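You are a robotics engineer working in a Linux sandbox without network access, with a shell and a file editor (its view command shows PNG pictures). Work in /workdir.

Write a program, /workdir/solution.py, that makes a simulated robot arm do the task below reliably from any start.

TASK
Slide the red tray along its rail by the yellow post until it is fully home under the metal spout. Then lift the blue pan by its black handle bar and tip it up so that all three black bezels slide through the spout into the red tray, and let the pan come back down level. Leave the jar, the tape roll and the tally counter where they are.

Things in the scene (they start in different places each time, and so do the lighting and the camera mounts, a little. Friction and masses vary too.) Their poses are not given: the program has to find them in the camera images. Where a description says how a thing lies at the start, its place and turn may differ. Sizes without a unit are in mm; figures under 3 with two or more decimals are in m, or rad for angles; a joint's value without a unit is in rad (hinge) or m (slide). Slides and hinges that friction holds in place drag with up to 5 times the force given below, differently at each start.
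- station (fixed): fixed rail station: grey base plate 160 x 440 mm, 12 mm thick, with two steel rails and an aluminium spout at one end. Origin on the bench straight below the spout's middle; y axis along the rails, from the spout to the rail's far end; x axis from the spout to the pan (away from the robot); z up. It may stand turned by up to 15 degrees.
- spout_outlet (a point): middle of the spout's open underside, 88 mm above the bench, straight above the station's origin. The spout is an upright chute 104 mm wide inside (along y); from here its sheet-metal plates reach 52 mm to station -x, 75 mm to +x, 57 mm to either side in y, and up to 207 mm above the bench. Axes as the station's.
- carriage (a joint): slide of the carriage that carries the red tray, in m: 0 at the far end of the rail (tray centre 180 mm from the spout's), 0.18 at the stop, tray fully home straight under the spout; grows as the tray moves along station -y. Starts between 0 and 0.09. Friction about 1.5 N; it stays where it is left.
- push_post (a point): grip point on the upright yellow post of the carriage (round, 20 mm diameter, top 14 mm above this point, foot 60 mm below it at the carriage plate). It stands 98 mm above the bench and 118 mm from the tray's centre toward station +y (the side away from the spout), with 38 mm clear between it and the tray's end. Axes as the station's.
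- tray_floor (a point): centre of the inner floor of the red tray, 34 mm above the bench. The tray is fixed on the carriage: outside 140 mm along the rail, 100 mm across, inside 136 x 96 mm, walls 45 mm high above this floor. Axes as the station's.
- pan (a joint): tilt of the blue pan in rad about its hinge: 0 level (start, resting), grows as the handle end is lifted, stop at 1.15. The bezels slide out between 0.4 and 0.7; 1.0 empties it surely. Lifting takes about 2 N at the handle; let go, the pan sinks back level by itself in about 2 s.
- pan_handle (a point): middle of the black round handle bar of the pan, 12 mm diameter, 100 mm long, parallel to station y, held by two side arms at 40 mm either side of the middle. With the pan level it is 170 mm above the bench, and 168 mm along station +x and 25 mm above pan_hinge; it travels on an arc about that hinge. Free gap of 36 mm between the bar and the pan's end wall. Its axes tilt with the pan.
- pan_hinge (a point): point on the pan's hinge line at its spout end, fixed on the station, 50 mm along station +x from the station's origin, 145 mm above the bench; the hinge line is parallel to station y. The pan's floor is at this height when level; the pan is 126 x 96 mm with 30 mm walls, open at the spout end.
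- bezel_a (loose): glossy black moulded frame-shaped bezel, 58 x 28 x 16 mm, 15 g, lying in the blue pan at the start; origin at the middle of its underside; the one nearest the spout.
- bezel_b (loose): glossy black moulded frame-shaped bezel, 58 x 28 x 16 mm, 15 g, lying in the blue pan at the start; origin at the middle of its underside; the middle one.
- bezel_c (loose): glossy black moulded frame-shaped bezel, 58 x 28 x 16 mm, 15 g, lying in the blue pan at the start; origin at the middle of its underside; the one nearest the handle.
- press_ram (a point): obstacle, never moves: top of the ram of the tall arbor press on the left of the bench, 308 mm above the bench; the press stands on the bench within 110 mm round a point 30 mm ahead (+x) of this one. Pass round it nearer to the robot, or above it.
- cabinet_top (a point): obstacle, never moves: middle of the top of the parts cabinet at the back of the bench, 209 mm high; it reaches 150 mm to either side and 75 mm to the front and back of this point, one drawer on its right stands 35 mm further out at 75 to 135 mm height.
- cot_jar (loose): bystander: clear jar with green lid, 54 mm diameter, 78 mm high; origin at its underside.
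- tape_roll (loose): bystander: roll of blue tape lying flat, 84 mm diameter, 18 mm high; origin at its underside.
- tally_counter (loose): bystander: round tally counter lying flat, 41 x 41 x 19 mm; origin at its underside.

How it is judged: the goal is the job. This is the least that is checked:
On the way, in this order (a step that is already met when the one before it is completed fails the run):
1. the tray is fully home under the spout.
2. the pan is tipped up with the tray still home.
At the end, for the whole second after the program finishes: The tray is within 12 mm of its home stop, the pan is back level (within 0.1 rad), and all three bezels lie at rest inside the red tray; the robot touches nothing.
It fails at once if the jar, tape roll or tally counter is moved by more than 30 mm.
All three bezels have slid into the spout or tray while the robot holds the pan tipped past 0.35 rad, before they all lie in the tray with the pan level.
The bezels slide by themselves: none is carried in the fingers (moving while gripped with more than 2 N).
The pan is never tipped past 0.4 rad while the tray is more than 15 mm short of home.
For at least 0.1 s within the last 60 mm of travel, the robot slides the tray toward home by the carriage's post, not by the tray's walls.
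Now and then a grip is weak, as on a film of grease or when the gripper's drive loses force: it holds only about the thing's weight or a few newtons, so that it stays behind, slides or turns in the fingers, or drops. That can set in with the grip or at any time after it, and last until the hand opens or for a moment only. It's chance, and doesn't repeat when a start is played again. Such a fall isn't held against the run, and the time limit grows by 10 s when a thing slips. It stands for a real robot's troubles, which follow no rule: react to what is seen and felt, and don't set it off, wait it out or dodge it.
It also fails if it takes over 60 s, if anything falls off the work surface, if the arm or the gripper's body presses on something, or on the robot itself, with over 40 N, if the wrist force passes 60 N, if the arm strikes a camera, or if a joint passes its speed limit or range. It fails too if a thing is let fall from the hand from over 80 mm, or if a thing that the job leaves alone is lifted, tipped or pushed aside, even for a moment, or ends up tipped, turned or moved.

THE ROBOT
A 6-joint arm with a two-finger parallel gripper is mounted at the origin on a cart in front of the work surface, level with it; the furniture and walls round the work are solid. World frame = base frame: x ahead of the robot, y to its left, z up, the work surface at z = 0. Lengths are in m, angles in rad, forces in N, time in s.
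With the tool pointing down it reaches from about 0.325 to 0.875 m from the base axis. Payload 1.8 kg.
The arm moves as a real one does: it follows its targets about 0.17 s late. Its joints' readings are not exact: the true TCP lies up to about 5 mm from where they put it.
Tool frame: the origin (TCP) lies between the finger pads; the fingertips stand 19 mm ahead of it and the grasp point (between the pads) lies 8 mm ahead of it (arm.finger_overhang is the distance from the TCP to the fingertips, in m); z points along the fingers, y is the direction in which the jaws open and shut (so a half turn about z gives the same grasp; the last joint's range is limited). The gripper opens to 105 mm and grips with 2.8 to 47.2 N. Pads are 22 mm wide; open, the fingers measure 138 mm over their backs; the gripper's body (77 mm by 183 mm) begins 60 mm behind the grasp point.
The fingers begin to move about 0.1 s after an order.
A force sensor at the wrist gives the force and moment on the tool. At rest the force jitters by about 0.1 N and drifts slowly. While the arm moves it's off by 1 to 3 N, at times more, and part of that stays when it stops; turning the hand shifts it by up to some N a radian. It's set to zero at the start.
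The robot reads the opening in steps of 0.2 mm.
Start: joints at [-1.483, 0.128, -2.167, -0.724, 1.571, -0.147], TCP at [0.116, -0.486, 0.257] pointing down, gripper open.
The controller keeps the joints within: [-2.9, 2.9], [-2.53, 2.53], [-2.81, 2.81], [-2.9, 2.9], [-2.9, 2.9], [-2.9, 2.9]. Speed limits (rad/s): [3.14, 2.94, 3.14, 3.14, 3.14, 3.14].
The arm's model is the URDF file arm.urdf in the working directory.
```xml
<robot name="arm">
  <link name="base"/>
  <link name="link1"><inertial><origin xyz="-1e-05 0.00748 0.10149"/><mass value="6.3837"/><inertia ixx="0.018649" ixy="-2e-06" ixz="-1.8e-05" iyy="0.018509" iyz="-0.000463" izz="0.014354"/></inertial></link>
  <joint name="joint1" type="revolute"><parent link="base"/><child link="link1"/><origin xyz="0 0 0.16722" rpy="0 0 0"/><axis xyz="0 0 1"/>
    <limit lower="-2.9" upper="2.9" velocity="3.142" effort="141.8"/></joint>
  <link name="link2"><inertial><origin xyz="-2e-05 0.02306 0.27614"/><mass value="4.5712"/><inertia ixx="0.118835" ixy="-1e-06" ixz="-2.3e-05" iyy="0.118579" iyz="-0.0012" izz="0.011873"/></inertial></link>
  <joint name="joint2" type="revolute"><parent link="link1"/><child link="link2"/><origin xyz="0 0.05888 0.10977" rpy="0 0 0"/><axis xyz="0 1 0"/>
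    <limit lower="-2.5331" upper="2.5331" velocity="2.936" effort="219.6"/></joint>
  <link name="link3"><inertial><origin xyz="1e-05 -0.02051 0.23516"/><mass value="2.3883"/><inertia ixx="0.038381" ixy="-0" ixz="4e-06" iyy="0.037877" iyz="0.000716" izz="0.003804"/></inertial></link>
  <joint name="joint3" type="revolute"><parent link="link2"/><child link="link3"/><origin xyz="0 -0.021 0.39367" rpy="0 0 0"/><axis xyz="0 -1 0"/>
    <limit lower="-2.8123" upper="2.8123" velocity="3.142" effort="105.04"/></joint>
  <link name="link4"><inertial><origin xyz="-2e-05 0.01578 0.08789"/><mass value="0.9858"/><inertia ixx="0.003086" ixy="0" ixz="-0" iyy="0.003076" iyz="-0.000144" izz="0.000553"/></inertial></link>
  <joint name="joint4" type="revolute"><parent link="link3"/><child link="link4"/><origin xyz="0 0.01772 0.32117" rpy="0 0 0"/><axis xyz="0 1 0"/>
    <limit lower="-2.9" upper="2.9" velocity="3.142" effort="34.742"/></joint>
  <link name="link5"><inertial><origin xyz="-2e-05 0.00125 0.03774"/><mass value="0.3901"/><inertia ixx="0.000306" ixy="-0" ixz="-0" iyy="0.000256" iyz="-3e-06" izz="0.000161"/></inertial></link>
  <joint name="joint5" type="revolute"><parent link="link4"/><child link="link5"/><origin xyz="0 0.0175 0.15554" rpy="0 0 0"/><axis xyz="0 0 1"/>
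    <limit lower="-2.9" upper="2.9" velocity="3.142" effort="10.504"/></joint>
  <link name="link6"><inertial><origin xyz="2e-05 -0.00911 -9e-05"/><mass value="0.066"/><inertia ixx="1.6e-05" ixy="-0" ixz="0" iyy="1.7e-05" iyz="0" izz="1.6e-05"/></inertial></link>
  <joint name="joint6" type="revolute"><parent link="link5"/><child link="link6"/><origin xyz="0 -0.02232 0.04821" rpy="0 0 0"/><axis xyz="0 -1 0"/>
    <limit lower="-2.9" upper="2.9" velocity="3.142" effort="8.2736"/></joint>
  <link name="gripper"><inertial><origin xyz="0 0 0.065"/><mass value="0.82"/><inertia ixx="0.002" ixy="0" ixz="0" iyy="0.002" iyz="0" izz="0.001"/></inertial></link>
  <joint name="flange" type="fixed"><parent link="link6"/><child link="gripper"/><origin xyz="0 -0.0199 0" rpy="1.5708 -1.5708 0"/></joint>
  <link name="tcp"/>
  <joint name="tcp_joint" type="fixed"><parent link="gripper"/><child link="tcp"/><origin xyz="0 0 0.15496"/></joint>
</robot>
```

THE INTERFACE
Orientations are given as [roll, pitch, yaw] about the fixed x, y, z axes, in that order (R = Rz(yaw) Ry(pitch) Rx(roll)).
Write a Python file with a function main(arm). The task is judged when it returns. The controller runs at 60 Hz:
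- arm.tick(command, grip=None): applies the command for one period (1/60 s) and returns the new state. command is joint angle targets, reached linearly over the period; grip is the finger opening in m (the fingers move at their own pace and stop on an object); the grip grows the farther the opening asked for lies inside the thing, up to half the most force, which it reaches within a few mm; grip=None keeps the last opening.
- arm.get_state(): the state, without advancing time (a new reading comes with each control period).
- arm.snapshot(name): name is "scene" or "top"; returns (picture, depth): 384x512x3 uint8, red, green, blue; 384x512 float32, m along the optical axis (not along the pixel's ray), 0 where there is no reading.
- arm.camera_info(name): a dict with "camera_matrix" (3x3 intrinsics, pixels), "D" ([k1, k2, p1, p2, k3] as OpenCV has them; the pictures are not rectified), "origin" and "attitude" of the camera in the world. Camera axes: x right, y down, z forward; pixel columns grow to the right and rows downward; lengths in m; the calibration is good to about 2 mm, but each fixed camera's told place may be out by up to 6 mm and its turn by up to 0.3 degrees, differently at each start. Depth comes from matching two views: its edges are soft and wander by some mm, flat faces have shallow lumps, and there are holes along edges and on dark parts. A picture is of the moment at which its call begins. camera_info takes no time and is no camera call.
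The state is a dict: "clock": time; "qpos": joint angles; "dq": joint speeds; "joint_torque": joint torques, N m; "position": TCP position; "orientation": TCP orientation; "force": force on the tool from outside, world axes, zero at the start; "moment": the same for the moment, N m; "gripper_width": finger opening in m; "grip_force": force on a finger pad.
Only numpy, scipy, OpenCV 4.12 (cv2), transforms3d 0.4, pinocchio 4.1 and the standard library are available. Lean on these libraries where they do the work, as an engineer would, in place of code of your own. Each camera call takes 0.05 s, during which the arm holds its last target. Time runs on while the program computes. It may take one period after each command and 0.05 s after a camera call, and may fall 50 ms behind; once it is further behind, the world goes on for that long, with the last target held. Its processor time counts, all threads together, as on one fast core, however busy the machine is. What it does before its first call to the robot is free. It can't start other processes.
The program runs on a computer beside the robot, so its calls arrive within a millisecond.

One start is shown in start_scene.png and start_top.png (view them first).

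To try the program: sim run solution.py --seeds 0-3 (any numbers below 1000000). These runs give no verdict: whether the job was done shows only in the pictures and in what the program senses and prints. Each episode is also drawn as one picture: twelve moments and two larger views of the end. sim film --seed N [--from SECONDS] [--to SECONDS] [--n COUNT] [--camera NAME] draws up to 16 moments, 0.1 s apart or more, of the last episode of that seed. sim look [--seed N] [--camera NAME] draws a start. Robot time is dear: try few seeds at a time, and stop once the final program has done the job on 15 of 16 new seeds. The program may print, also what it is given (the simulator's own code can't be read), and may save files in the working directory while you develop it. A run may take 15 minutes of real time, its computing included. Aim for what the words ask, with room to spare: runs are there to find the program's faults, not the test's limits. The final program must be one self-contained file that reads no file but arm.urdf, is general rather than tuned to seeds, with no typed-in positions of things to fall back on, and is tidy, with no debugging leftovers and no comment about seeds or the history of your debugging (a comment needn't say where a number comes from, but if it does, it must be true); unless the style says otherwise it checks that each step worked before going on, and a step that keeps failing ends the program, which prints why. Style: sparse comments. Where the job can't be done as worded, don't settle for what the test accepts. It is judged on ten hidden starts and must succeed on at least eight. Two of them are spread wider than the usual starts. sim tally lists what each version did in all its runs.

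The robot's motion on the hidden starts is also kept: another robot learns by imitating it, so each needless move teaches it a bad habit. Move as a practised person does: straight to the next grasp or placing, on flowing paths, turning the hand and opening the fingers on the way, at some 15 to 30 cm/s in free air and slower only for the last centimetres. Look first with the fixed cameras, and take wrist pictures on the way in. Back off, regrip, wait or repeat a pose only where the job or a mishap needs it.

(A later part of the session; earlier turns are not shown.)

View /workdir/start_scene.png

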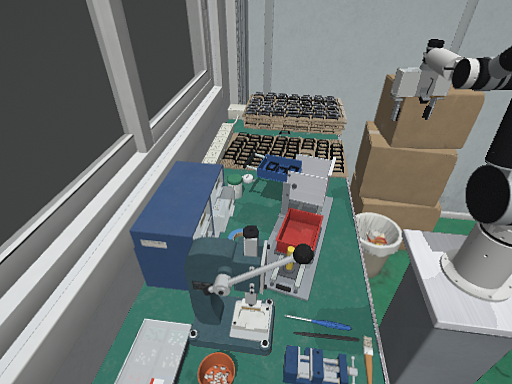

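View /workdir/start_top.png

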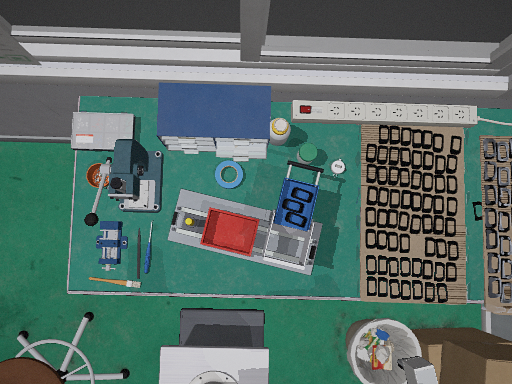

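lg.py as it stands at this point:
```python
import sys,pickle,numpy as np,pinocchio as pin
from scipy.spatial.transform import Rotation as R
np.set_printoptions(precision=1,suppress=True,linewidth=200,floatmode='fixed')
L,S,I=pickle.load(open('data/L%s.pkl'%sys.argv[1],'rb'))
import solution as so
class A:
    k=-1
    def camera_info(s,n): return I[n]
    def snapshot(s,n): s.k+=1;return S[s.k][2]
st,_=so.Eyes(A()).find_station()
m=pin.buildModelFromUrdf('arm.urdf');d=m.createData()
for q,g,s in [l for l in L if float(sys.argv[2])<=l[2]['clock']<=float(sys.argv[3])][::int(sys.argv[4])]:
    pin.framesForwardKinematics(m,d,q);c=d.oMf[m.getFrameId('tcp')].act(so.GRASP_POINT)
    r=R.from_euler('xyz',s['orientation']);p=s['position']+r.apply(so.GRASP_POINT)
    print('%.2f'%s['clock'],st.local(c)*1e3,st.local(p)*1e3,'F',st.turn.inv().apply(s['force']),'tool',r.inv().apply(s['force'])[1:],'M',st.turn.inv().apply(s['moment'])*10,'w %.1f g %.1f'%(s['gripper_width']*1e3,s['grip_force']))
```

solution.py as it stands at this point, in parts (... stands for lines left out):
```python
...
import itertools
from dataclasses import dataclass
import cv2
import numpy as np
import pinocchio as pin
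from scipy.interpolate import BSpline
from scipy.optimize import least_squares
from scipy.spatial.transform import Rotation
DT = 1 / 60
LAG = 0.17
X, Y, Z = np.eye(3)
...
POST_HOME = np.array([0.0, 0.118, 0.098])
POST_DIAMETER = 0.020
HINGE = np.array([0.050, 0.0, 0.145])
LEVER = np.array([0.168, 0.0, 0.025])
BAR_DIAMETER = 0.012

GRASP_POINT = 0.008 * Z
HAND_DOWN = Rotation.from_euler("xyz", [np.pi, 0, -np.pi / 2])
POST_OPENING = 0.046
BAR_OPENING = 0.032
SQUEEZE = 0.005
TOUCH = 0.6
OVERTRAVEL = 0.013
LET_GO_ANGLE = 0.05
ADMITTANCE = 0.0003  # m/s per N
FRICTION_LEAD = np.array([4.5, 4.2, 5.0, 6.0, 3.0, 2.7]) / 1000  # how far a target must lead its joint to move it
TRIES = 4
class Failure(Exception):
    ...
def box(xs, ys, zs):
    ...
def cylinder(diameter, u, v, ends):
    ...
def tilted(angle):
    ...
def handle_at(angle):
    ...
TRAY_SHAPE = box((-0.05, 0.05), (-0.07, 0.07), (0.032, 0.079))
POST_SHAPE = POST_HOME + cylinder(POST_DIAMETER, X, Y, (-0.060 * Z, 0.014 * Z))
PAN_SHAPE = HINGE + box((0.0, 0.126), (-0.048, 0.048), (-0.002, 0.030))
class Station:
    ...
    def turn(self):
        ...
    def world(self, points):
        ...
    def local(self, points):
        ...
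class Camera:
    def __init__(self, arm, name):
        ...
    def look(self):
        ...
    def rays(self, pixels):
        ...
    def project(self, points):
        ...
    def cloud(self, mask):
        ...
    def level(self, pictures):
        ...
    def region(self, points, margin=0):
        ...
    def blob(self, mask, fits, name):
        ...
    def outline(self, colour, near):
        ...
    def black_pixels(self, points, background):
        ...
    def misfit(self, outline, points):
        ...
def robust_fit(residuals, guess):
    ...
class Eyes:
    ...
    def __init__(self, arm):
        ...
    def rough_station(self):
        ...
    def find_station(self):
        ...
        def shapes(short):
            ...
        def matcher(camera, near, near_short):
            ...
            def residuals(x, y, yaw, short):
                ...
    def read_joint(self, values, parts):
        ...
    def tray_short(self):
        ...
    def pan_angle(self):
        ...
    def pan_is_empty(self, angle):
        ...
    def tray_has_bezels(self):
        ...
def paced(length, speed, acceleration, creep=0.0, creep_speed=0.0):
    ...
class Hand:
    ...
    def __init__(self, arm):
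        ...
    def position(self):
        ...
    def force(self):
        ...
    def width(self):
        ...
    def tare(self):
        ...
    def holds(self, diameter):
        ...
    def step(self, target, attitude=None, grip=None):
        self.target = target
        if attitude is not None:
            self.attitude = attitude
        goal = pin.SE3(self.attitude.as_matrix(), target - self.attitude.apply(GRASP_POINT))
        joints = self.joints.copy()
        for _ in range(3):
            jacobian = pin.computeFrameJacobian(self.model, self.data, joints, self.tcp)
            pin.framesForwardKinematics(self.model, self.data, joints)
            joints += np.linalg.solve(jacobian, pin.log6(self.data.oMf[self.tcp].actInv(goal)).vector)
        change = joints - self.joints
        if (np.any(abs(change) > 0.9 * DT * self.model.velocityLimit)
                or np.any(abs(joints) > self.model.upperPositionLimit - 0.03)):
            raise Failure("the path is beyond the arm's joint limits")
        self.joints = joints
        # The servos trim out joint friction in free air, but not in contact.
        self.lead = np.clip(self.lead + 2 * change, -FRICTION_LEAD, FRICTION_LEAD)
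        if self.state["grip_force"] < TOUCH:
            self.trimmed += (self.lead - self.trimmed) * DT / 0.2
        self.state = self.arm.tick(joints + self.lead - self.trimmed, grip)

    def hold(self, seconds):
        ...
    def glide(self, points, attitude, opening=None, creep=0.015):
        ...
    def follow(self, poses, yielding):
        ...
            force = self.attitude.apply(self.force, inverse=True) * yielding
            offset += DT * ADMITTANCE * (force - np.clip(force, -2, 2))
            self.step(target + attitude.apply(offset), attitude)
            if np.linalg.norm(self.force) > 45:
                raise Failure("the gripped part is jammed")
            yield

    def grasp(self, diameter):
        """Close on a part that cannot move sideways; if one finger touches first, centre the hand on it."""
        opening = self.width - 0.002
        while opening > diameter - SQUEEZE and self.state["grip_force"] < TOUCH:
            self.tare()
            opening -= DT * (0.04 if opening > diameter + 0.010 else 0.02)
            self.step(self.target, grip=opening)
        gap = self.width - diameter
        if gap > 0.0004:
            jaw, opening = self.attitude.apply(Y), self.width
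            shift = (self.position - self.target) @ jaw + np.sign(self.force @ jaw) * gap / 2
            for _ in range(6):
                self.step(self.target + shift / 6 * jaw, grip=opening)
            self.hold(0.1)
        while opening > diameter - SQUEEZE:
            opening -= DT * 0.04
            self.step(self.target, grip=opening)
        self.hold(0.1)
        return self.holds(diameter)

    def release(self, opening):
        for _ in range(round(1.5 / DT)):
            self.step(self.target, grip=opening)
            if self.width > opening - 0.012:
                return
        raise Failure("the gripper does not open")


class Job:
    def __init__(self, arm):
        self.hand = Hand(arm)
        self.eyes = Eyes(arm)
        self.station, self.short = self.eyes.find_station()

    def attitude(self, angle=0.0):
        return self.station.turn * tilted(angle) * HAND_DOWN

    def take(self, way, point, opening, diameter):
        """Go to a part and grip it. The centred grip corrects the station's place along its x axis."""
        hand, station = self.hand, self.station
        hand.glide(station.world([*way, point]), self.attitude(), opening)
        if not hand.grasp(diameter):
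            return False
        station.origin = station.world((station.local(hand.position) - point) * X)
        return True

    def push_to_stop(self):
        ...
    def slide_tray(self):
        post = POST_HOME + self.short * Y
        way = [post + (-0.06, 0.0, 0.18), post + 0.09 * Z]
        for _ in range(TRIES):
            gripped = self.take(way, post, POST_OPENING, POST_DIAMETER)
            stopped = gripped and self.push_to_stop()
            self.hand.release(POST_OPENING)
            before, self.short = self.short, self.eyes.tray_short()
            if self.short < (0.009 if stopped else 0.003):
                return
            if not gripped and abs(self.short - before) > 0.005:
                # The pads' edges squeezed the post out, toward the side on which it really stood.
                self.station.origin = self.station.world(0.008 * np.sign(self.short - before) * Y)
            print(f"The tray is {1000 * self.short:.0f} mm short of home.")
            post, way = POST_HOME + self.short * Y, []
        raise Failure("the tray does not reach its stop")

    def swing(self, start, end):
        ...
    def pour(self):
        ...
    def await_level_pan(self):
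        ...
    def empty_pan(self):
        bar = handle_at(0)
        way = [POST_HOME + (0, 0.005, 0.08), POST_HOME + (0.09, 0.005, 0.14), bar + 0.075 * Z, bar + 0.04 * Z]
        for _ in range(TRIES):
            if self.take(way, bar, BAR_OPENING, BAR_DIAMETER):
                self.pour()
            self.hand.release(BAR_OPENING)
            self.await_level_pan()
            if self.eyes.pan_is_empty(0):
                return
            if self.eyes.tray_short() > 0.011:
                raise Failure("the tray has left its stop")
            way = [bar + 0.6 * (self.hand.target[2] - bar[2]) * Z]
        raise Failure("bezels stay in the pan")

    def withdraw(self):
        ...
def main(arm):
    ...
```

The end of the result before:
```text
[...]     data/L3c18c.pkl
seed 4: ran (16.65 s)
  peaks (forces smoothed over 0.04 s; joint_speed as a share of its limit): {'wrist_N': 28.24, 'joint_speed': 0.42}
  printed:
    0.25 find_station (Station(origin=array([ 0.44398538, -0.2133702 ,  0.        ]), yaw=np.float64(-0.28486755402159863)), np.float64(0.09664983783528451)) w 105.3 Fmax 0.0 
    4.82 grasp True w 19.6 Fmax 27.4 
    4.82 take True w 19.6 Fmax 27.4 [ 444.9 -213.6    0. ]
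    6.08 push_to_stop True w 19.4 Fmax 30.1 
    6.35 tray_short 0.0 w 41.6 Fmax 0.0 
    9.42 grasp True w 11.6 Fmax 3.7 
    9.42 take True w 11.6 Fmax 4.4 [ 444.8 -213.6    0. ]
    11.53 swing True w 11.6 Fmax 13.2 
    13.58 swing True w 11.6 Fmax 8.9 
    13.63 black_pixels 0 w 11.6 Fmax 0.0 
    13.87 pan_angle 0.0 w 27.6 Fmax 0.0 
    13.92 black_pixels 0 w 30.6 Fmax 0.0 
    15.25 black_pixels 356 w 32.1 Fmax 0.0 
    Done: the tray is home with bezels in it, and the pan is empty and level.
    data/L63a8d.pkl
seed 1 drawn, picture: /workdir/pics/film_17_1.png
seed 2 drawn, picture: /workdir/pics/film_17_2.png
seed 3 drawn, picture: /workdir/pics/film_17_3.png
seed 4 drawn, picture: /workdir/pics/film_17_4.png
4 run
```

```bash
cd /workdir; python lg.py 3c18c 4.25 5.0 1; echo; python lg.py b5ddb 4.1 5.3 2;echo; python lg.py 63a8d 4.1 5.4 3
```

```text
4.25 [ -0.0 270.1  98.0] [ -0.2 270.2  98.1] F [ 0.2 -0.4 -0.2] tool [-0.2  0.2] M [-0.1  0.1 -0.0] w 26.8 g 0.0
4.27 [ -0.0 270.1  98.0] [ -0.2 270.2  98.1] F [ 0.5 -0.3 -0.2] tool [-0.5  0.2] M [-0.0 -0.0  0.0] w 26.4 g 0.0
4.28 [ -0.0 270.1  98.0] [ -0.2 270.2  98.1] F [ 0.2 -0.3 -0.2] tool [-0.2  0.2] M [-0.0  0.1  0.0] w 26.2 g 0.0
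4.30 [ -0.0 270.1  98.0] [ -0.2 270.2  98.1] F [ 0.3 -0.4 -0.1] tool [-0.3  0.1] M [-0.2  0.1 -0.0] w 25.7 g 0.0
4.32 [ -0.0 270.1  98.0] [ -0.2 270.3  98.0] F [ 0.3 -0.5 -0.2] tool [-0.3  0.2] M [-0.0  0.2 -0.0] w 25.5 g 0.0
4.33 [ -0.0 270.1  98.0] [ -0.2 270.3  98.0] F [ 0.1 -0.6 -0.3] tool [-0.1  0.3] M [0.0 0.0 0.1] w 25.1 g 0.0
4.35 [ -0.0 270.1  98.0] [ -0.2 270.3  98.0] F [ 0.1 -0.6 -0.3] tool [-0.1  0.3] M [-0.1  0.1  0.1] w 24.9 g 0.0
4.37 [ -0.0 270.1  98.0] [ -0.2 270.3  98.0] F [ 0.2 -0.5 -0.2] tool [-0.2  0.2] M [-0.2  0.1  0.0] w 24.5 g 0.0
4.38 [ -0.0 270.1  98.0] [ -0.2 270.3  98.0] F [-0.7 -0.7  0.1] tool [ 0.7 -0.1] M [-0.2  2.0  0.1] w 24.1 g 0.6
4.40 [ -0.0 270.1  98.0] [ -0.2 270.3  98.0] F [-3.4 -0.7  1.7] tool [ 3.4 -1.7] M [-0.4  6.9 -0.1] w 23.8 g 1.7
4.42 [ -0.3 270.2  98.3] [ -0.3 270.3  97.9] F [-7.2 -0.8  3.8] tool [ 7.2 -3.8] M [-1.0 14.3 -0.4] w 23.4 g 3.8
4.43 [ -0.5 270.2  98.6] [ -0.4 270.3  97.9] F [-11.0  -1.1   6.1] tool [11.0 -6.1] M [-1.4 21.0 -0.5] w 23.2 g 5.5
4.45 [ -0.8 270.2  99.0] [ -0.5 270.3  97.8] F [-15.2  -1.4   8.7] tool [15.2 -8.7] M [-2.0 29.1 -0.6] w 22.8 g 7.6
4.47 [ -1.0 270.2  99.3] [ -0.5 270.3  97.8] F [-19.2  -1.4  11.2] tool [ 19.2 -11.2] M [-2.5 36.8 -0.7] w 22.6 g 9.6
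4.48 [ -1.3 270.3  99.6] [ -0.6 270.3  97.8] F [-23.5  -1.6  14.0] tool [ 23.5 -13.9] M [-3.0 45.0 -1.0] w 22.4 g 11.8
4.50 [ -1.5 270.3  99.9] [ -0.7 270.3  97.7] F [-27.9  -2.0  16.6] tool [ 27.9 -16.6] M [-3.7 53.1 -1.2] w 21.9 g 13.9
4.52 [ -1.5 270.3  99.9] [ -0.5 270.3  97.8] F [-20.4  -1.5  10.9] tool [ 20.4 -10.9] M [-2.9 39.2 -0.9] w 22.6 g 10.4
4.53 [ -1.5 270.3  99.9] [ -0.4 270.3  97.9] F [-13.7  -1.2   7.8] tool [13.7 -7.8] M [-1.6 26.0 -0.5] w 23.0 g 6.7
4.55 [ -1.5 270.3  99.9] [ -0.3 270.3  97.9] F [-10.1  -1.0   5.5] tool [10.1 -5.5] M [-1.5 20.0 -0.4] w 23.2 g 5.3
4.57 [ -1.5 270.3  99.9] [ -0.3 270.3  97.9] F [-7.4 -0.8  4.1] tool [ 7.4 -4.1] M [-1.0 14.3 -0.2] w 23.4 g 3.7
4.58 [ -1.5 270.3  99.9] [ -0.3 270.3  97.9] F [-6.0 -0.9  3.2] tool [ 6.0 -3.1] M [-0.9 12.1 -0.2] w 23.6 g 3.2
4.60 [ -1.5 270.3  99.9] [ -0.2 270.3  98.0] F [-5.7 -1.2  1.7] tool [ 5.7 -1.7] M [-1.3 11.3 -0.2] w 23.6 g 3.0
4.62 [ -1.5 270.3  99.9] [ -0.2 270.3  98.0] F [-5.9 -1.4  0.4] tool [ 5.9 -0.4] M [-1.7 11.6 -0.2] w 23.8 g 3.1
4.63 [ -1.5 270.3  99.9] [ -0.2 270.3  98.0] F [-5.8 -1.4 -0.2] tool [5.8 0.2] M [-1.8 11.1 -0.2] w 23.8 g 3.0
4.65 [ -1.5 270.3  99.9] [ -0.2 270.3  98.0] F [-5.5 -1.3 -0.4] tool [5.5 0.4] M [-1.8 10.7 -0.2] w 23.8 g 2.9
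4.67 [ -1.5 270.3  99.9] [ -0.2 270.3  98.0] F [-5.3 -1.4 -0.7] tool [5.3 0.7] M [-1.8 10.4 -0.1] w 23.8 g 2.8
4.68 [ -1.5 270.3  99.9] [ -0.2 270.3  98.1] F [-5.3 -1.4 -0.9] tool [5.3 0.9] M [-1.9 10.4 -0.2] w 23.8 g 2.8
4.70 [ -1.5 270.3  99.9] [ -0.2 270.3  98.1] F [-5.4 -1.4 -1.0] tool [5.4 1.0] M [-1.9 10.5 -0.0] w 23.8 g 2.8
4.72 [ -1.5 270.3  99.9] [ -0.2 270.3  98.0] F [-7.4 -1.4 -0.4] tool [7.4 0.4] M [-2.1 14.0 -0.2] w 23.6 g 3.7
4.73 [ -1.5 270.3  99.9] [ -0.3 270.3  98.0] F [-11.1  -1.8   1.5] tool [11.1 -1.5] M [-2.8 21.1 -0.3] w 23.4 g 5.6
4.75 [ -1.5 270.3  99.9] [ -0.4 270.3  97.9] F [-16.1  -2.1   4.5] tool [16.1 -4.5] M [-3.4 30.8 -0.6] w 23.0 g 8.1
4.77 [ -1.5 270.3  99.9] [ -0.5 270.3  97.9] F [-22.9  -2.6   8.2] tool [22.9 -8.2] M [-4.5 43.0 -0.9] w 22.6 g 11.4
4.78 [ -1.5 270.3  99.9] [ -0.7 270.3  97.8] F [-28.5  -3.0  13.0] tool [ 28.5 -13.0] M [-5.1 54.6 -1.1] w 21.9 g 14.5
4.80 [ -1.5 270.3  99.9] [ -0.9 270.3  97.7] F [-31.9  -2.1  17.8] tool [ 31.9 -17.7] M [-4.0 60.8 -1.3] w 21.5 g 15.9
4.82 [ -1.5 270.3  99.9] [ -1.1 270.3  97.6] F [-35.2  -1.9  23.9] tool [ 35.2 -23.9] M [-4.3 67.0 -1.5] w 20.9 g 17.5
4.83 [ -1.5 270.3  99.9] [ -1.4 270.3  97.6] F [-38.7  -3.3  29.2] tool [ 38.8 -29.1] M [-7.7 73.8 -1.5] w 20.3 g 19.3
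4.85 [ -1.5 270.3  99.9] [ -1.6 270.4  97.5] F [-43.0  -5.4  34.9] tool [ 43.1 -34.8] M [-11.8  82.4  -1.7] w 19.8 g 21.5
4.87 [ -1.5 270.3  99.9] [ -1.7 270.4  97.5] F [-40.5  -7.2  36.3] tool [ 40.6 -36.2] M [-15.0  77.9  -1.4] w 19.6 g 23.7
4.88 [ -1.5 270.3  99.9] [ -1.7 270.4  97.4] F [-38.7  -7.8  36.6] tool [ 38.8 -36.5] M [-15.7  74.7  -1.3] w 19.6 g 23.7
4.90 [ -1.5 270.3  99.9] [ -1.7 270.5  97.5] F [-38.9  -7.3  36.0] tool [ 38.9 -35.9] M [-14.8  75.2  -1.4] w 19.6 g 23.7
4.92 [ -1.5 270.3  99.9] [ -1.7 270.5  97.5] F [-38.5  -7.6  36.0] tool [ 38.6 -35.9] M [-15.1  74.4  -1.6] w 19.6 g 23.7
4.93 [ -1.5 270.3  99.9] [ -1.7 270.5  97.5] F [-38.5  -7.7  36.0] tool [ 38.5 -35.9] M [-15.3  74.5  -1.4] w 19.6 g 23.7
4.95 [ -1.5 270.3 100.7] [ -1.7 270.5  97.5] F [-38.6  -7.6  36.1] tool [ 38.7 -36.0] M [-15.2  74.6  -1.4] w 19.6 g 23.7
4.97 [ -1.7 270.5  97.5] [ -1.7 270.5  97.5] F [-38.5  -7.6  36.1] tool [ 38.5 -36.0] M [-15.2  74.4  -1.5] w 19.6 g 23.7

4.10 [ -0.0 213.7  98.0] [ -0.3 214.1  98.0] F [-0.3 -1.2  0.2] tool [ 0.3 -0.2] M [0.0 0.0 0.2] w 25.1 g 0.0
4.13 [ -0.0 213.7  98.0] [ -0.2 214.1  98.0] F [-0.4 -1.1  0.3] tool [ 0.4 -0.3] M [0.1 0.2 0.2] w 24.5 g 0.0
4.17 [ -0.0 213.7  98.0] [ -0.2 214.1  98.0] F [-0.6 -1.3  0.2] tool [ 0.6 -0.2] M [-0.0  0.0  0.2] w 23.8 g 0.0
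4.20 [ -0.0 213.7  98.0] [ -0.2 214.1  98.0] F [-0.5 -1.2  0.3] tool [ 0.5 -0.3] M [0.0 0.1 0.2] w 23.2 g 0.0
4.23 [ -0.0 213.7  98.0] [ -0.2 214.1  98.0] F [-0.6 -1.2  0.4] tool [ 0.6 -0.4] M [-0.1  0.0  0.1] w 22.4 g 0.0
4.27 [ -0.0 213.7  98.0] [ -0.2 214.1  98.0] F [-2.4 -1.1  1.1] tool [ 2.4 -1.1] M [-0.1  4.5 -0.0] w 21.7 g 1.2
4.30 [ -0.3 213.8  98.3] [ -0.4 214.1  97.9] F [-8.8 -1.2  4.5] tool [ 8.8 -4.5] M [-0.5 16.5 -0.4] w 21.1 g 4.3
4.33 [ -0.5 213.8  98.6] [ -0.5 214.1  97.8] F [-15.9  -1.3   8.7] tool [15.9 -8.7] M [-0.9 30.1 -0.7] w 20.5 g 7.9
4.37 [ -0.8 213.8  98.9] [ -0.7 214.1  97.7] F [-23.9  -1.5  13.3] tool [ 23.9 -13.3] M [-1.5 44.6 -1.3] w 20.0 g 11.7
4.40 [ -0.8 213.8  98.9] [ -0.4 214.1  97.9] F [-11.8  -1.1   6.3] tool [11.8 -6.3] M [-0.5 22.0 -0.6] w 20.9 g 5.7
4.43 [ -0.8 213.8  98.9] [ -0.3 214.1  97.9] F [-6.6 -1.1  3.4] tool [ 6.6 -3.4] M [-0.2 12.3 -0.2] w 21.3 g 3.2
4.47 [ -0.8 213.8  98.9] [ -0.3 214.1  97.9] F [-4.5 -0.9  2.3] tool [ 4.5 -2.3] M [-0.2  8.3 -0.0] w 21.5 g 2.1
4.50 [ -0.8 213.8  98.9] [ -0.3 214.1  98.0] F [-3.6 -0.8  1.9] tool [ 3.6 -1.9] M [-0.3  6.6 -0.1] w 21.7 g 1.7
4.53 [ -0.8 213.8  98.9] [ -0.2 214.1  98.0] F [-3.2 -0.9  1.6] tool [ 3.2 -1.6] M [-0.2  5.8 -0.0] w 21.7 g 1.5
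4.57 [ -0.8 213.8  98.9] [ -0.2 214.1  98.0] F [-4.2 -1.1  0.1] tool [ 4.2 -0.1] M [-0.7  8.0 -0.1] w 21.7 g 2.1
4.60 [ -0.8 213.8  98.9] [ -0.3 214.1  98.0] F [-9.4 -1.4  2.4] tool [ 9.4 -2.4] M [-1.1 17.5 -0.3] w 21.3 g 4.6
4.63 [ -0.8 213.8  98.9] [ -0.5 214.1  97.8] F [-19.8  -1.8   8.1] tool [19.8 -8.1] M [-2.0 37.0 -1.0] w 20.5 g 9.8
4.67 [ -0.8 213.8  98.9] [ -0.7 214.2  97.8] F [-29.4  -2.0  14.2] tool [ 29.4 -14.2] M [-2.9 54.8 -1.4] w 19.6 g 23.7
4.70 [ -0.8 213.8  98.9] [ -0.7 214.1  97.8] F [-29.8  -2.3  14.1] tool [ 29.8 -14.1] M [-3.1 56.2 -1.6] w 19.6 g 23.7
4.73 [ -0.8 213.8  98.9] [ -0.7 214.1  97.8] F [-29.7  -2.1  14.2] tool [ 29.7 -14.1] M [-3.0 56.3 -1.6] w 19.6 g 23.7
4.77 [ -0.8 213.8  99.3] [ -0.7 214.1  97.8] F [-29.8  -2.1  14.1] tool [ 29.8 -14.0] M [-2.9 56.2 -1.5] w 19.6 g 23.7
4.80 [ -0.8 213.6 100.1] [ -0.7 214.2  97.8] F [-29.8  -2.1  14.1] tool [ 29.8 -14.1] M [-2.9 56.2 -1.5] w 19.6 g 23.7
4.83 [ -0.7 212.9 100.9] [ -0.7 214.1  97.8] F [-29.6  -2.1  14.1] tool [ 29.6 -14.1] M [-3.0 56.2 -1.5] w 19.6 g 23.7
4.87 [ -0.4 211.2 101.7] [ -0.7 214.1  97.8] F [-29.7  -2.1  14.0] tool [ 29.7 -14.0] M [-2.9 56.2 -1.5] w 19.6 g 23.7
4.90 [  0.1 208.5 102.6] [ -0.7 214.1  97.8] F [-27.0  -1.6  14.4] tool [ 27.0 -14.4] M [-2.0 50.9 -1.3] w 19.6 g 23.7
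4.93 [  0.1 206.4 102.7] [ -0.8 214.1  97.7] F [-23.2  -0.9  14.9] tool [ 23.3 -14.9] M [-0.6 44.1 -1.1] w 19.6 g 23.7
4.97 [ -0.1 204.6 102.8] [ -0.8 214.1  97.8] F [-20.6  -0.6  12.8] tool [ 20.6 -12.8] M [ 0.1 39.1 -0.9] w 19.4 g 23.6
5.00 [ -0.3 202.5 102.9] [ -0.9 214.0  97.9] F [-15.7   2.6   5.0] tool [15.7 -5.0] M [ 5.6 29.7 -0.8] w 19.4 g 23.6
5.03 [ -0.5 199.9 102.9] [ -1.0 213.3  98.0] F [-10.7   2.3  -1.8] tool [10.7  1.8] M [ 5.6 19.9 -0.7] w 19.4 g 23.6
5.07 [ -0.6 197.0 102.9] [ -1.1 212.1  98.0] F [-6.3  2.0 -5.8] tool [6.3 5.8] M [ 5.7 12.3 -0.5] w 19.4 g 23.6
5.10 [ -0.6 193.7 102.8] [ -1.1 210.4  98.1] F [-3.8  1.8 -9.6] tool [3.7 9.6] M [ 6.1  9.1 -0.5] w 19.4 g 23.6
5.13 [ -0.7 190.0 102.8] [ -1.2 208.4  98.1] F [ -2.8   1.5 -10.8] tool [ 2.8 10.9] M [ 6.4  5.9 -0.3] w 19.4 g 23.6
5.17 [ -0.7 185.9 102.7] [ -1.2 206.0  98.1] F [ -2.2   1.9 -11.9] tool [ 2.2 11.9] M [ 6.6  4.5 -0.3] w 19.4 g 23.6
5.20 [ -0.7 181.4 102.5] [ -1.2 203.1  98.2] F [  0.2   2.5 -15.1] tool [-0.2 15.1] M [ 7.1  0.8 -0.3] w 19.4 g 23.6
5.23 [ -0.8 176.7 102.4] [ -1.3 199.7  98.3] F [  4.1   3.0 -19.8] tool [-4.2 19.8] M [ 7.6 -6.2  0.1] w 19.4 g 23.6
5.27 [ -0.8 171.7 102.2] [ -1.3 195.8  98.3] F [  8.7   3.0 -24.9] tool [-8.7 24.9] M [  8.1 -14.0   0.4] w 19.4 g 23.6
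5.30 [ -0.8 166.7 101.8] [ -1.4 191.4  98.4] F [ 10.4   2.8 -29.7] tool [-10.5  29.7] M [  8.2 -18.5   0.8] w 19.4 g 23.6

4.10 [ -0.0 214.6  98.0] [ -0.3 215.0  98.1] F [-1.2  1.9 -0.1] tool [1.2 0.1] M [0.5 0.4 0.0] w 26.4 g 0.0
4.15 [ -0.0 214.6  98.0] [ -0.3 215.0  98.0] F [-1.2  1.7  0.0] tool [ 1.2 -0.0] M [ 0.6  0.4 -0.1] w 25.5 g 0.0
4.20 [ -0.0 214.6  98.0] [ -0.2 215.0  98.0] F [-1.1  1.9  0.0] tool [ 1.1 -0.0] M [ 0.6  0.3 -0.0] w 24.5 g 0.0
4.25 [ -0.0 214.6  98.0] [ -0.2 215.0  98.0] F [-1.1  1.8  0.1] tool [ 1.1 -0.1] M [0.6 0.4 0.0] w 23.4 g 0.0
4.30 [ -0.0 214.6  98.0] [ -0.2 215.0  98.0] F [-1.2  1.8 -0.1] tool [1.2 0.1] M [ 0.5  0.4 -0.0] w 22.4 g 0.0
4.35 [ -0.0 214.6  98.0] [ -0.1 215.0  98.0] F [-0.0  1.8 -0.5] tool [0.0 0.5] M [ 0.5 -1.9  0.0] w 21.5 g 0.7
4.40 [  1.0 214.7  98.3] [  0.2 215.0  98.2] F [ 5.4  1.2 -5.9] tool [-5.4  6.0] M [  0.1 -10.8   0.6] w 20.5 g 3.2
4.45 [  2.1 214.7  98.6] [  0.5 215.1  98.2] F [ 4.9  0.2 -8.6] tool [-4.9  8.6] M [-1.8 -8.9  0.3] w 19.6 g 15.8
4.50 [  1.9 214.7  98.5] [  0.8 215.2  98.3] F [-1.0  1.5 -0.4] tool [1.0 0.4] M [ 0.1  0.3 -0.1] w 20.9 g 0.0
4.55 [  1.6 214.7  98.4] [  1.2 215.2  98.5] F [-2.7  1.7 -1.9] tool [2.7 1.9] M [ 0.0  3.2 -0.1] w 21.3 g 0.8
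4.60 [  1.6 214.7  98.4] [  1.3 215.2  98.6] F [-3.1  1.3 -2.4] tool [3.1 2.4] M [-0.4  4.0 -0.1] w 21.5 g 1.0
4.65 [  1.6 214.7  98.4] [  1.4 215.2  98.6] F [-3.4  1.3 -2.5] tool [3.4 2.5] M [-0.4  4.5 -0.1] w 21.5 g 1.1
4.70 [  1.6 214.7  98.4] [  1.2 215.2  98.5] F [-12.5   0.5   1.0] tool [12.5 -1.0] M [-1.8 22.0 -0.8] w 20.7 g 5.8
4.75 [  1.6 214.7  98.4] [  0.9 215.3  98.3] F [-25.7   0.1   8.8] tool [25.7 -8.8] M [-3.4 47.5 -1.8] w 19.6 g 23.6
4.80 [  1.6 214.7  98.4] [  0.9 215.3  98.3] F [-25.8   0.0   8.9] tool [25.8 -9.0] M [-3.3 47.2 -1.8] w 19.6 g 23.6
4.85 [  1.0 214.5  98.6] [  0.9 215.2  98.3] F [-25.7   0.1   9.0] tool [25.7 -9.0] M [-3.2 47.1 -1.8] w 19.6 g 23.6
4.90 [  0.1 213.5  99.0] [  0.9 215.2  98.3] F [-25.7   0.1   8.8] tool [25.7 -8.9] M [-3.4 47.1 -1.8] w 19.6 g 23.6
4.95 [  0.8 210.6 100.2] [  0.9 215.3  98.3] F [-25.7   0.2   8.9] tool [25.7 -9.0] M [-3.3 47.1 -1.7] w 19.6 g 23.6
5.00 [  1.2 207.1 101.4] [  0.9 215.3  98.3] F [-25.8   0.1   8.9] tool [25.7 -9.0] M [-3.2 47.1 -1.8] w 19.6 g 23.6
5.05 [  1.2 204.4 102.5] [  0.9 215.2  98.3] F [-26.9   3.9   9.5] tool [26.9 -9.6] M [ 3.1 49.3 -1.9] w 19.6 g 23.6
5.10 [  0.8 200.7 102.6] [  0.9 214.8  98.3] F [-24.4   8.2  15.1] tool [ 24.4 -15.1] M [ 9.4 44.5 -1.8] w 19.4 g 23.7
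5.15 [  0.5 196.2 102.8] [  0.8 212.9  98.3] F [-21.6   8.3  13.3] tool [ 21.6 -13.3] M [ 9.2 38.7 -1.7] w 19.4 g 23.6
5.20 [  0.2 190.8 102.9] [  0.7 210.0  98.4] F [-13.0   7.4   4.3] tool [13.0 -4.3] M [10.1 23.2 -1.2] w 19.4 g 23.6
5.25 [  0.0 184.5 102.9] [  0.6 206.3  98.5] F [-6.9  7.7 -3.6] tool [6.9 3.7] M [10.9 13.4 -0.7] w 19.4 g 23.6
5.30 [ -0.1 177.5 102.9] [  0.6 201.7  98.6] F [-4.0  8.1 -6.7] tool [4.0 6.8] M [11.4  6.4 -0.4] w 19.4 g 23.6
5.35 [ -0.1 170.0 102.8] [  0.6 196.4  98.6] F [-4.0  7.2 -7.9] tool [3.9 8.0] M [11.5  4.9 -0.4] w 19.4 g 23.6
5.40 [ -0.2 162.5 102.7] [  0.6 190.3  98.6] F [-3.5  7.6 -7.3] tool [3.5 7.3] M [11.6  5.1 -0.5] w 19.4 g 23.6
```

```bash
cd /workdir; python - <<'E'
s=open('solution.py').read()
def rep(a,b):
    global s
    assert s.count(a)==1,a
    s=s.replace(a,b)
rep("self.lead + 2 * change","self.lead + 15 * change")
a=s.index("    def grasp(");b=s.index("    def release")
s=s[:a]+'''    def grasp(self, diameter, speed):
        """Close on a part that cannot move sideways; if one finger touches first, centre the hand on it."""
        opening = self.width - 0.002
        while opening > diameter - SQUEEZE and self.state["grip_force"] < TOUCH:
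            self.tare()
            opening -= speed * DT
            self.step(self.target, grip=opening)
        if self.width > diameter + 0.0004:
            self.centre((self.width - diameter) / 2)
        self.step(self.target, grip=diameter - SQUEEZE)
        self.hold(LAG)
        return self.holds(diameter)

    def centre(self, distance):
        """Ease the fingers off and move the given distance toward the side that was touched."""
        jaw, touched_at = self.attitude.apply(Y), self.position
        self.step(self.target, grip=self.width + 0.002)
        self.step(self.target + ((touched_at - self.target) @ jaw + np.sign(self.force @ jaw) * distance) * jaw)
        errors = [np.inf] * 4
        while max(errors[-4:]) > 0.0004 and len(errors) < 1 / DT:
            self.step(self.target)
            errors.append(abs((self.position - self.target) @ jaw) if self.state["grip_force"] < TOUCH else np.inf)

'''+s[b:]
rep("POST_OPENING = 0.046","POST_OPENING = 0.040")
rep("opening - 0.012","opening - 0.008")
rep("point, opening, diameter):","point, opening, diameter, closing_speed):")
rep("hand.grasp(diameter)","hand.grasp(diameter, closing_speed)")
rep("POST_OPENING, POST_DIAMETER)","POST_OPENING, POST_DIAMETER, 0.02)")
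rep("BAR_OPENING, BAR_DIAMETER)","BAR_OPENING, BAR_DIAMETER, 0.035)")
open('solution.py','w').write(s)
E
cat solution.py wrap.txt > dbg.py; sim run dbg.py --seeds 2-5 | grep -v -e release -e glide -e black -e pan_a;  python lg.py 3c18c 4.0 6.0 2
```

```text
seed 2: ran (17.18 s)
  peaks (forces smoothed over 0.04 s; joint_speed as a share of its limit): {'wrist_N': 19.07, 'joint_speed': 0.42}
  printed:
    0.25 find_station (Station(origin=array([ 0.42272555, -0.22629883,  0.        ]), yaw=np.float64(-0.3307097578582506)), np.float64(0.09573579330504496)) w 105.3 Fmax 0.0 
    5.47 grasp True w 19.4 Fmax 26.7 
    5.47 take True w 19.4 Fmax 26.7 [ 421.7 -225.9    0. ]
    6.60 push_to_stop True w 19.4 Fmax 17.5 
    6.87 tray_short 0.002 w 37.8 Fmax 0.0 
    9.92 grasp True w 11.6 Fmax 16.1 
    9.92 take True w 11.6 Fmax 16.1 [ 422.1 -226.1    0. ]
    12.03 swing True w 11.6 Fmax 14.2 
    14.08 swing True w 11.6 Fmax 8.9 
    Done: the tray is home with bezels in it, and the pan is empty and level.
    data/Lb5ddb.pkl
seed 3: ran (17.98 s)
  peaks (forces smoothed over 0.04 s; joint_speed as a share of its limit): {'wrist_N': 19.34, 'joint_speed': 0.42}
  printed:
    0.25 find_station (Station(origin=array([ 0.44539355, -0.20437525,  0.        ]), yaw=np.float64(-0.20464029913748125)), np.float64(0.1521364883917284)) w 105.3 Fmax 0.0 
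    5.55 grasp True w 19.4 Fmax 27.4 
    5.55 take True w 19.4 Fmax 27.4 [ 443.3 -203.9    0. ]
    7.55 push_to_stop True w 19.4 Fmax 13.0 
    7.82 tray_short 0.0 w 37.8 Fmax 0.0 
    10.72 grasp True w 11.6 Fmax 13.8 
    10.72 take True w 11.6 Fmax 13.8 [ 443.1 -203.9    0. ]
    12.83 swing True w 11.6 Fmax 13.4 
    14.88 swing True w 11.6 Fmax 8.9 
    Done: the tray is home with bezels in it, and the pan is empty and level.
    data/L3c18c.pkl
seed 4: stopped at 5.65 s: the force at the wrist passed 60 N (5.65 s)
  peaks (forces smoothed over 0.04 s; joint_speed as a share of its limit): {'wrist_N': 60.01, 'joint_speed': 0.35}
  printed:
    0.25 find_station (Station(origin=array([ 0.44398538, -0.2133702 ,  0.        ]), yaw=np.float64(-0.28486755402159863)), np.float64(0.09664983783528451)) w 105.3 Fmax 0.0 
    5.57 grasp True w 20.5 Fmax 63.5 
    5.57 take True w 20.5 Fmax 63.5 [ 445.6 -213.8    0. ]
    Stopped: the gripped part is jammed
seed 5: ran (17.7 s)
  peaks (forces smoothed over 0.04 s; joint_speed as a share of its limit): {'wrist_N': 23.02, 'joint_speed': 0.43}
  printed:
    0.25 find_station (Station(origin=array([ 0.42140913, -0.2161793 ,  0.        ]), yaw=np.float64(-0.30326394661486)), np.float64(0.16010524518350575)) w 105.3 Fmax 0.0 
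    5.40 grasp True w 20.9 Fmax 30.0 
    5.40 take True w 20.9 Fmax 30.0 [ 418.  -215.1    0. ]
    7.27 push_to_stop True w 19.4 Fmax 23.2 
    7.53 tray_short 0.002 w 37.8 Fmax 0.0 
    10.43 grasp True w 11.6 Fmax 6.6 
    10.43 take True w 11.6 Fmax 6.6 [ 418.3 -215.2    0. ]
    12.55 swing True w 11.6 Fmax 12.5 
    14.60 swing True w 11.6 Fmax 11.4 
    Done: the tray is home with bezels in it, and the pan is empty and level.
    data/L11126.pkl
seed 2 drawn, picture: /workdir/pics/film_21_2.png
seed 3 drawn, picture: /workdir/pics/film_21_3.png
seed 4 drawn, picture: /workdir/pics/film_21_4.png
seed 5 drawn, picture: /workdir/pics/film_21_5.png
4 run
4.00 [ -0.1 270.1  98.0] [ -0.3 270.3  98.8] F [ 0.4 -0.4 -0.1] tool [-0.4  0.1] M [-0.1 -0.0  0.0] w 32.9 g 0.0
4.03 [ -0.1 270.1  98.0] [ -0.2 270.3  98.7] F [ 0.4 -0.5 -0.3] tool [-0.4  0.3] M [-0.2 -0.0  0.1] w 32.3 g 0.0
4.07 [ -0.0 270.1  98.0] [ -0.2 270.3  98.6] F [ 0.4 -0.5 -0.2] tool [-0.4  0.2] M [-0.1  0.1 -0.0] w 31.6 g 0.0
4.10 [ -0.0 270.1  98.0] [ -0.2 270.3  98.5] F [ 0.2 -0.4 -0.1] tool [-0.2  0.1] M [-0.1  0.1 -0.0] w 30.8 g 0.0
4.13 [ -0.0 270.1  98.0] [ -0.2 270.3  98.4] F [ 0.4 -0.5 -0.3] tool [-0.4  0.3] M [-0.1 -0.1  0.1] w 30.2 g 0.0
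4.17 [ -0.0 270.1  98.0] [ -0.2 270.3  98.3] F [ 0.3 -0.4 -0.2] tool [-0.3  0.2] M [-0.2  0.1  0.1] w 29.5 g 0.0
4.20 [ -0.0 270.1  98.0] [ -0.2 270.3  98.3] F [ 0.6 -0.4 -0.2] tool [-0.6  0.2] M [-0.1 -0.0  0.1] w 28.9 g 0.0
4.23 [ -0.0 270.1  98.0] [ -0.2 270.3  98.2] F [ 0.4 -0.4 -0.2] tool [-0.4  0.2] M [-0.0 -0.0  0.1] w 28.3 g 0.0
4.27 [ -0.0 270.1  98.0] [ -0.1 270.3  98.1] F [ 0.5 -0.3 -0.2] tool [-0.5  0.2] M [-0.0  0.0  0.0] w 27.6 g 0.0
4.30 [ -0.0 270.1  98.0] [ -0.1 270.3  98.1] F [ 0.3 -0.4 -0.1] tool [-0.3  0.1] M [-0.2  0.1 -0.0] w 26.8 g 0.0
4.33 [ -0.0 270.1  98.0] [ -0.1 270.3  98.1] F [ 0.1 -0.6 -0.3] tool [-0.1  0.3] M [0.0 0.0 0.1] w 26.2 g 0.0
4.37 [ -0.0 270.1  98.0] [ -0.1 270.3  98.1] F [ 0.2 -0.5 -0.2] tool [-0.2  0.2] M [-0.2  0.1  0.0] w 25.5 g 0.0
4.40 [ -0.0 270.1  98.0] [ -0.1 270.3  98.1] F [ 0.2 -0.5 -0.1] tool [-0.2  0.1] M [-0.1  0.0  0.1] w 24.9 g 0.0
4.43 [ -0.0 270.1  98.0] [ -0.1 270.3  98.0] F [-0.8 -0.6  0.3] tool [ 0.8 -0.3] M [-0.2  2.1 -0.1] w 24.3 g 0.6
4.47 [ -0.9 270.6 102.2] [ -0.3 270.3  97.9] F [-7.2 -0.8  3.9] tool [ 7.2 -3.8] M [-0.9 14.3 -0.3] w 23.6 g 3.8
4.50 [ -0.9 270.6 102.2] [ -0.4 270.4  97.9] F [-15.2  -1.3   8.5] tool [15.2 -8.5] M [-1.9 29.2 -0.7] w 23.0 g 7.6
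4.53 [ -0.9 270.6 102.2] [ -0.6 270.4  97.8] F [-23.7  -1.8  13.6] tool [ 23.7 -13.6] M [-3.2 45.0 -0.9] w 22.4 g 11.7
4.57 [ -0.9 270.6 102.2] [ -0.1 270.3  98.0] F [-2.4 -0.6  1.1] tool [ 2.4 -1.1] M [-0.6  5.5 -0.1] w 24.1 g 1.6
4.60 [ -1.0 270.6 101.8] [  0.2 270.4  98.4] F [ 0.3 -0.5  0.1] tool [-0.3 -0.1] M [-0.2  0.1  0.0] w 25.1 g 0.0
4.63 [ -1.2 270.5 101.2] [  0.5 270.4  98.7] F [-0.1 -0.3 -0.2] tool [0.1 0.2] M [-0.1  0.2 -0.0] w 25.7 g 0.0
4.67 [ -1.4 270.4 100.7] [  0.6 270.5  98.8] F [ 0.3 -0.3 -0.2] tool [-0.3  0.2] M [-0.1  0.2  0.0] w 26.0 g 0.0
4.70 [ -1.5 270.4 100.3] [  0.7 270.5  98.9] F [ 0.2 -0.3 -0.1] tool [-0.2  0.1] M [-0.1  0.2  0.1] w 26.2 g 0.0
4.73 [ -1.6 270.3  99.9] [  0.7 270.5  98.9] F [ 0.1 -0.4 -0.3] tool [-0.1  0.3] M [-0.1  0.1  0.1] w 26.2 g 0.0
4.77 [ -1.7 270.3  99.6] [  0.8 270.5  98.9] F [ 0.0 -0.4 -0.4] tool [-0.0  0.4] M [-0.3  0.3 -0.0] w 26.2 g 0.0
4.80 [ -1.8 270.3  99.3] [  0.8 270.5  99.0] F [-0.1 -0.4 -0.9] tool [0.1 0.9] M [-0.0  0.4  0.0] w 26.2 g 0.1
4.83 [ -1.9 270.3  99.1] [  0.8 270.5  99.2] F [-0.5 -0.1 -1.0] tool [0.6 1.0] M [-0.1  1.0  0.0] w 26.2 g 0.3
4.87 [ -1.9 270.2  98.9] [  0.8 270.5  99.4] F [-0.1  0.1 -0.3] tool [0.1 0.3] M [0.1 0.4 0.1] w 26.2 g 0.1
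4.90 [ -2.0 270.2  98.8] [  0.5 270.4  99.4] F [-0.1 -0.2 -0.4] tool [0.1 0.4] M [-0.1  0.1  0.0] w 26.2 g 0.0
4.93 [ -2.0 270.2  98.7] [  0.1 270.4  99.3] F [ 0.2 -0.4 -0.5] tool [-0.2  0.5] M [-0.2  0.0  0.0] w 26.2 g 0.0
4.97 [ -2.1 270.2  98.6] [ -0.2 270.3  99.2] F [ 0.1 -0.5 -0.5] tool [-0.1  0.5] M [-0.1  0.1 -0.0] w 26.2 g 0.0
5.00 [ -2.1 270.2  98.5] [ -0.5 270.2  99.1] F [ 0.1 -0.6 -0.7] tool [-0.1  0.7] M [-0.2  0.1  0.0] w 26.2 g 0.0
5.03 [ -2.1 270.2  98.4] [ -0.8 270.2  99.0] F [ 0.4 -0.5 -0.7] tool [-0.4  0.7] M [-0.2  0.0  0.1] w 26.2 g 0.0
5.07 [ -2.1 270.2  98.3] [ -1.0 270.2  98.9] F [ 0.8 -0.7 -0.3] tool [-0.8  0.3] M [-0.1  0.0  0.1] w 26.2 g 0.0
5.10 [ -2.2 270.2  98.3] [ -1.2 270.1  98.8] F [ 0.6 -0.8 -0.4] tool [-0.6  0.4] M [-0.2  0.1  0.0] w 26.2 g 0.0
5.13 [ -2.2 270.2  98.2] [ -1.4 270.1  98.7] F [ 0.8 -0.6 -0.4] tool [-0.8  0.4] M [-0.2  0.1  0.1] w 26.2 g 0.0
5.17 [ -2.2 270.2  98.2] [ -1.5 270.1  98.6] F [ 0.6 -0.5 -0.6] tool [-0.6  0.6] M [-0.1  0.1  0.0] w 26.2 g 0.0
5.20 [ -2.2 270.2  98.2] [ -1.6 270.1  98.6] F [ 0.5 -0.6 -0.6] tool [-0.5  0.6] M [-0.1 -0.0  0.0] w 26.2 g 0.0
5.23 [ -2.2 270.2  98.1] [ -1.7 270.0  98.5] F [ 0.5 -0.6 -0.5] tool [-0.5  0.5] M [-0.0 -0.0 -0.0] w 26.2 g 0.0
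5.27 [ -2.2 270.1  98.1] [ -1.8 270.0  98.5] F [ 0.7 -0.4 -0.7] tool [-0.7  0.7] M [-0.1 -0.0  0.0] w 26.2 g 0.0
5.30 [ -2.2 270.1  98.1] [ -1.8 270.0  98.4] F [ 0.5 -0.4 -0.6] tool [-0.5  0.6] M [0.0 0.1 0.1] w 26.2 g 0.0
5.33 [ -2.2 270.1  98.1] [ -1.9 270.0  98.4] F [ 0.6 -0.3 -0.4] tool [-0.6  0.4] M [-0.1  0.1  0.1] w 26.2 g 0.0
5.37 [ -2.2 270.1  98.1] [ -1.9 270.0  98.4] F [ 0.6 -0.3 -0.4] tool [-0.6  0.4] M [ 0.0  0.0 -0.0] w 26.2 g 0.0
5.40 [ -2.2 270.1  98.1] [ -2.0 270.0  98.3] F [ 0.5 -0.4 -0.4] tool [-0.5  0.4] M [-0.1  0.1 -0.0] w 26.2 g 0.0
5.43 [ -2.2 270.1  98.0] [ -2.0 270.0  98.3] F [ 0.5 -0.4 -0.4] tool [-0.5  0.4] M [-0.1  0.0  0.0] w 26.2 g 0.0
5.47 [ -2.2 270.1  98.0] [ -2.0 270.0  98.3] F [ 0.5 -0.4 -0.5] tool [-0.5  0.5] M [-0.0  0.1  0.1] w 26.2 g 0.0
5.50 [ -2.2 270.1  98.0] [ -2.0 270.0  98.3] F [ 0.5 -0.5 -0.6] tool [-0.5  0.6] M [-0.1 -0.0  0.0] w 24.1 g 0.0
5.53 [ -2.2 270.1  98.0] [ -2.1 270.0  98.3] F [-1.7 -0.8  0.5] tool [ 1.7 -0.5] M [-0.8  5.8 -0.2] w 20.0 g 2.0
5.57 [ -2.2 269.8  98.0] [ -2.2 270.0  98.3] F [-1.8  0.2  2.1] tool [ 1.8 -2.1] M [ 1.1  4.7 -0.0] w 19.4 g 23.6
5.60 [ -1.7 268.3  98.0] [ -2.2 270.0  98.3] F [-1.4 -0.1  0.4] tool [ 1.4 -0.4] M [0.6 4.0 0.1] w 19.4 g 23.6
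5.63 [ -0.8 265.4  98.0] [ -2.2 270.0  98.3] F [-1.2 -0.1  0.2] tool [ 1.2 -0.2] M [0.6 3.9 0.0] w 19.4 g 23.6
5.67 [ -0.8 264.9  98.0] [ -2.2 270.0  98.3] F [-1.3 -0.1  0.4] tool [ 1.3 -0.4] M [0.5 3.9 0.0] w 19.4 g 23.6
5.70 [ -0.8 263.9  98.0] [ -2.2 270.0  98.3] F [-1.3  0.0  0.2] tool [ 1.3 -0.2] M [ 0.5  4.0 -0.0] w 19.4 g 23.6
5.73 [ -0.9 262.5  98.0] [ -2.2 270.0  98.3] F [-1.7 -0.1  0.8] tool [ 1.7 -0.8] M [ 0.6  4.6 -0.3] w 19.4 g 23.6
5.77 [ -0.9 260.8  98.0] [ -2.2 270.0  98.3] F [-1.9 -0.0  0.9] tool [ 1.9 -0.9] M [ 0.5  5.1 -0.6] w 19.4 g 23.6
5.80 [ -0.9 258.7  98.0] [ -2.2 269.9  98.3] F [-0.1  6.0 -0.0] tool [0.0 0.0] M [11.7  1.9 -0.9] w 19.4 g 23.6
5.83 [ -0.9 256.1  98.0] [ -2.3 269.6  98.3] F [ 0.4  8.0 -0.6] tool [-0.4  0.6] M [14.9  1.1 -0.9] w 19.4 g 23.6
5.87 [ -0.9 253.2  98.0] [ -2.2 268.5  98.3] F [-2.6  8.0  3.6] tool [ 2.5 -3.6] M [14.0  5.9 -1.2] w 19.4 g 23.6
5.90 [ -1.0 249.9  98.1] [ -2.2 267.0  98.2] F [-6.2  7.8  7.2] tool [ 6.1 -7.2] M [14.0 11.1 -1.4] w 19.4 g 23.6
5.93 [ -1.1 246.2  98.1] [ -2.2 265.2  98.2] F [-5.4  8.3  7.6] tool [ 5.4 -7.6] M [14.1 11.1 -1.4] w 19.4 g 23.6
5.97 [ -1.1 242.1  98.2] [ -2.2 262.9  98.3] F [-4.3  8.3  6.2] tool [ 4.2 -6.2] M [14.4  9.4 -1.4] w 19.4 g 23.6
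6.00 [ -1.2 237.7  98.2] [ -2.2 260.3  98.3] F [-4.5  7.7  4.4] tool [ 4.5 -4.4] M [14.5  8.0 -1.5] w 19.4 g 23.6
```

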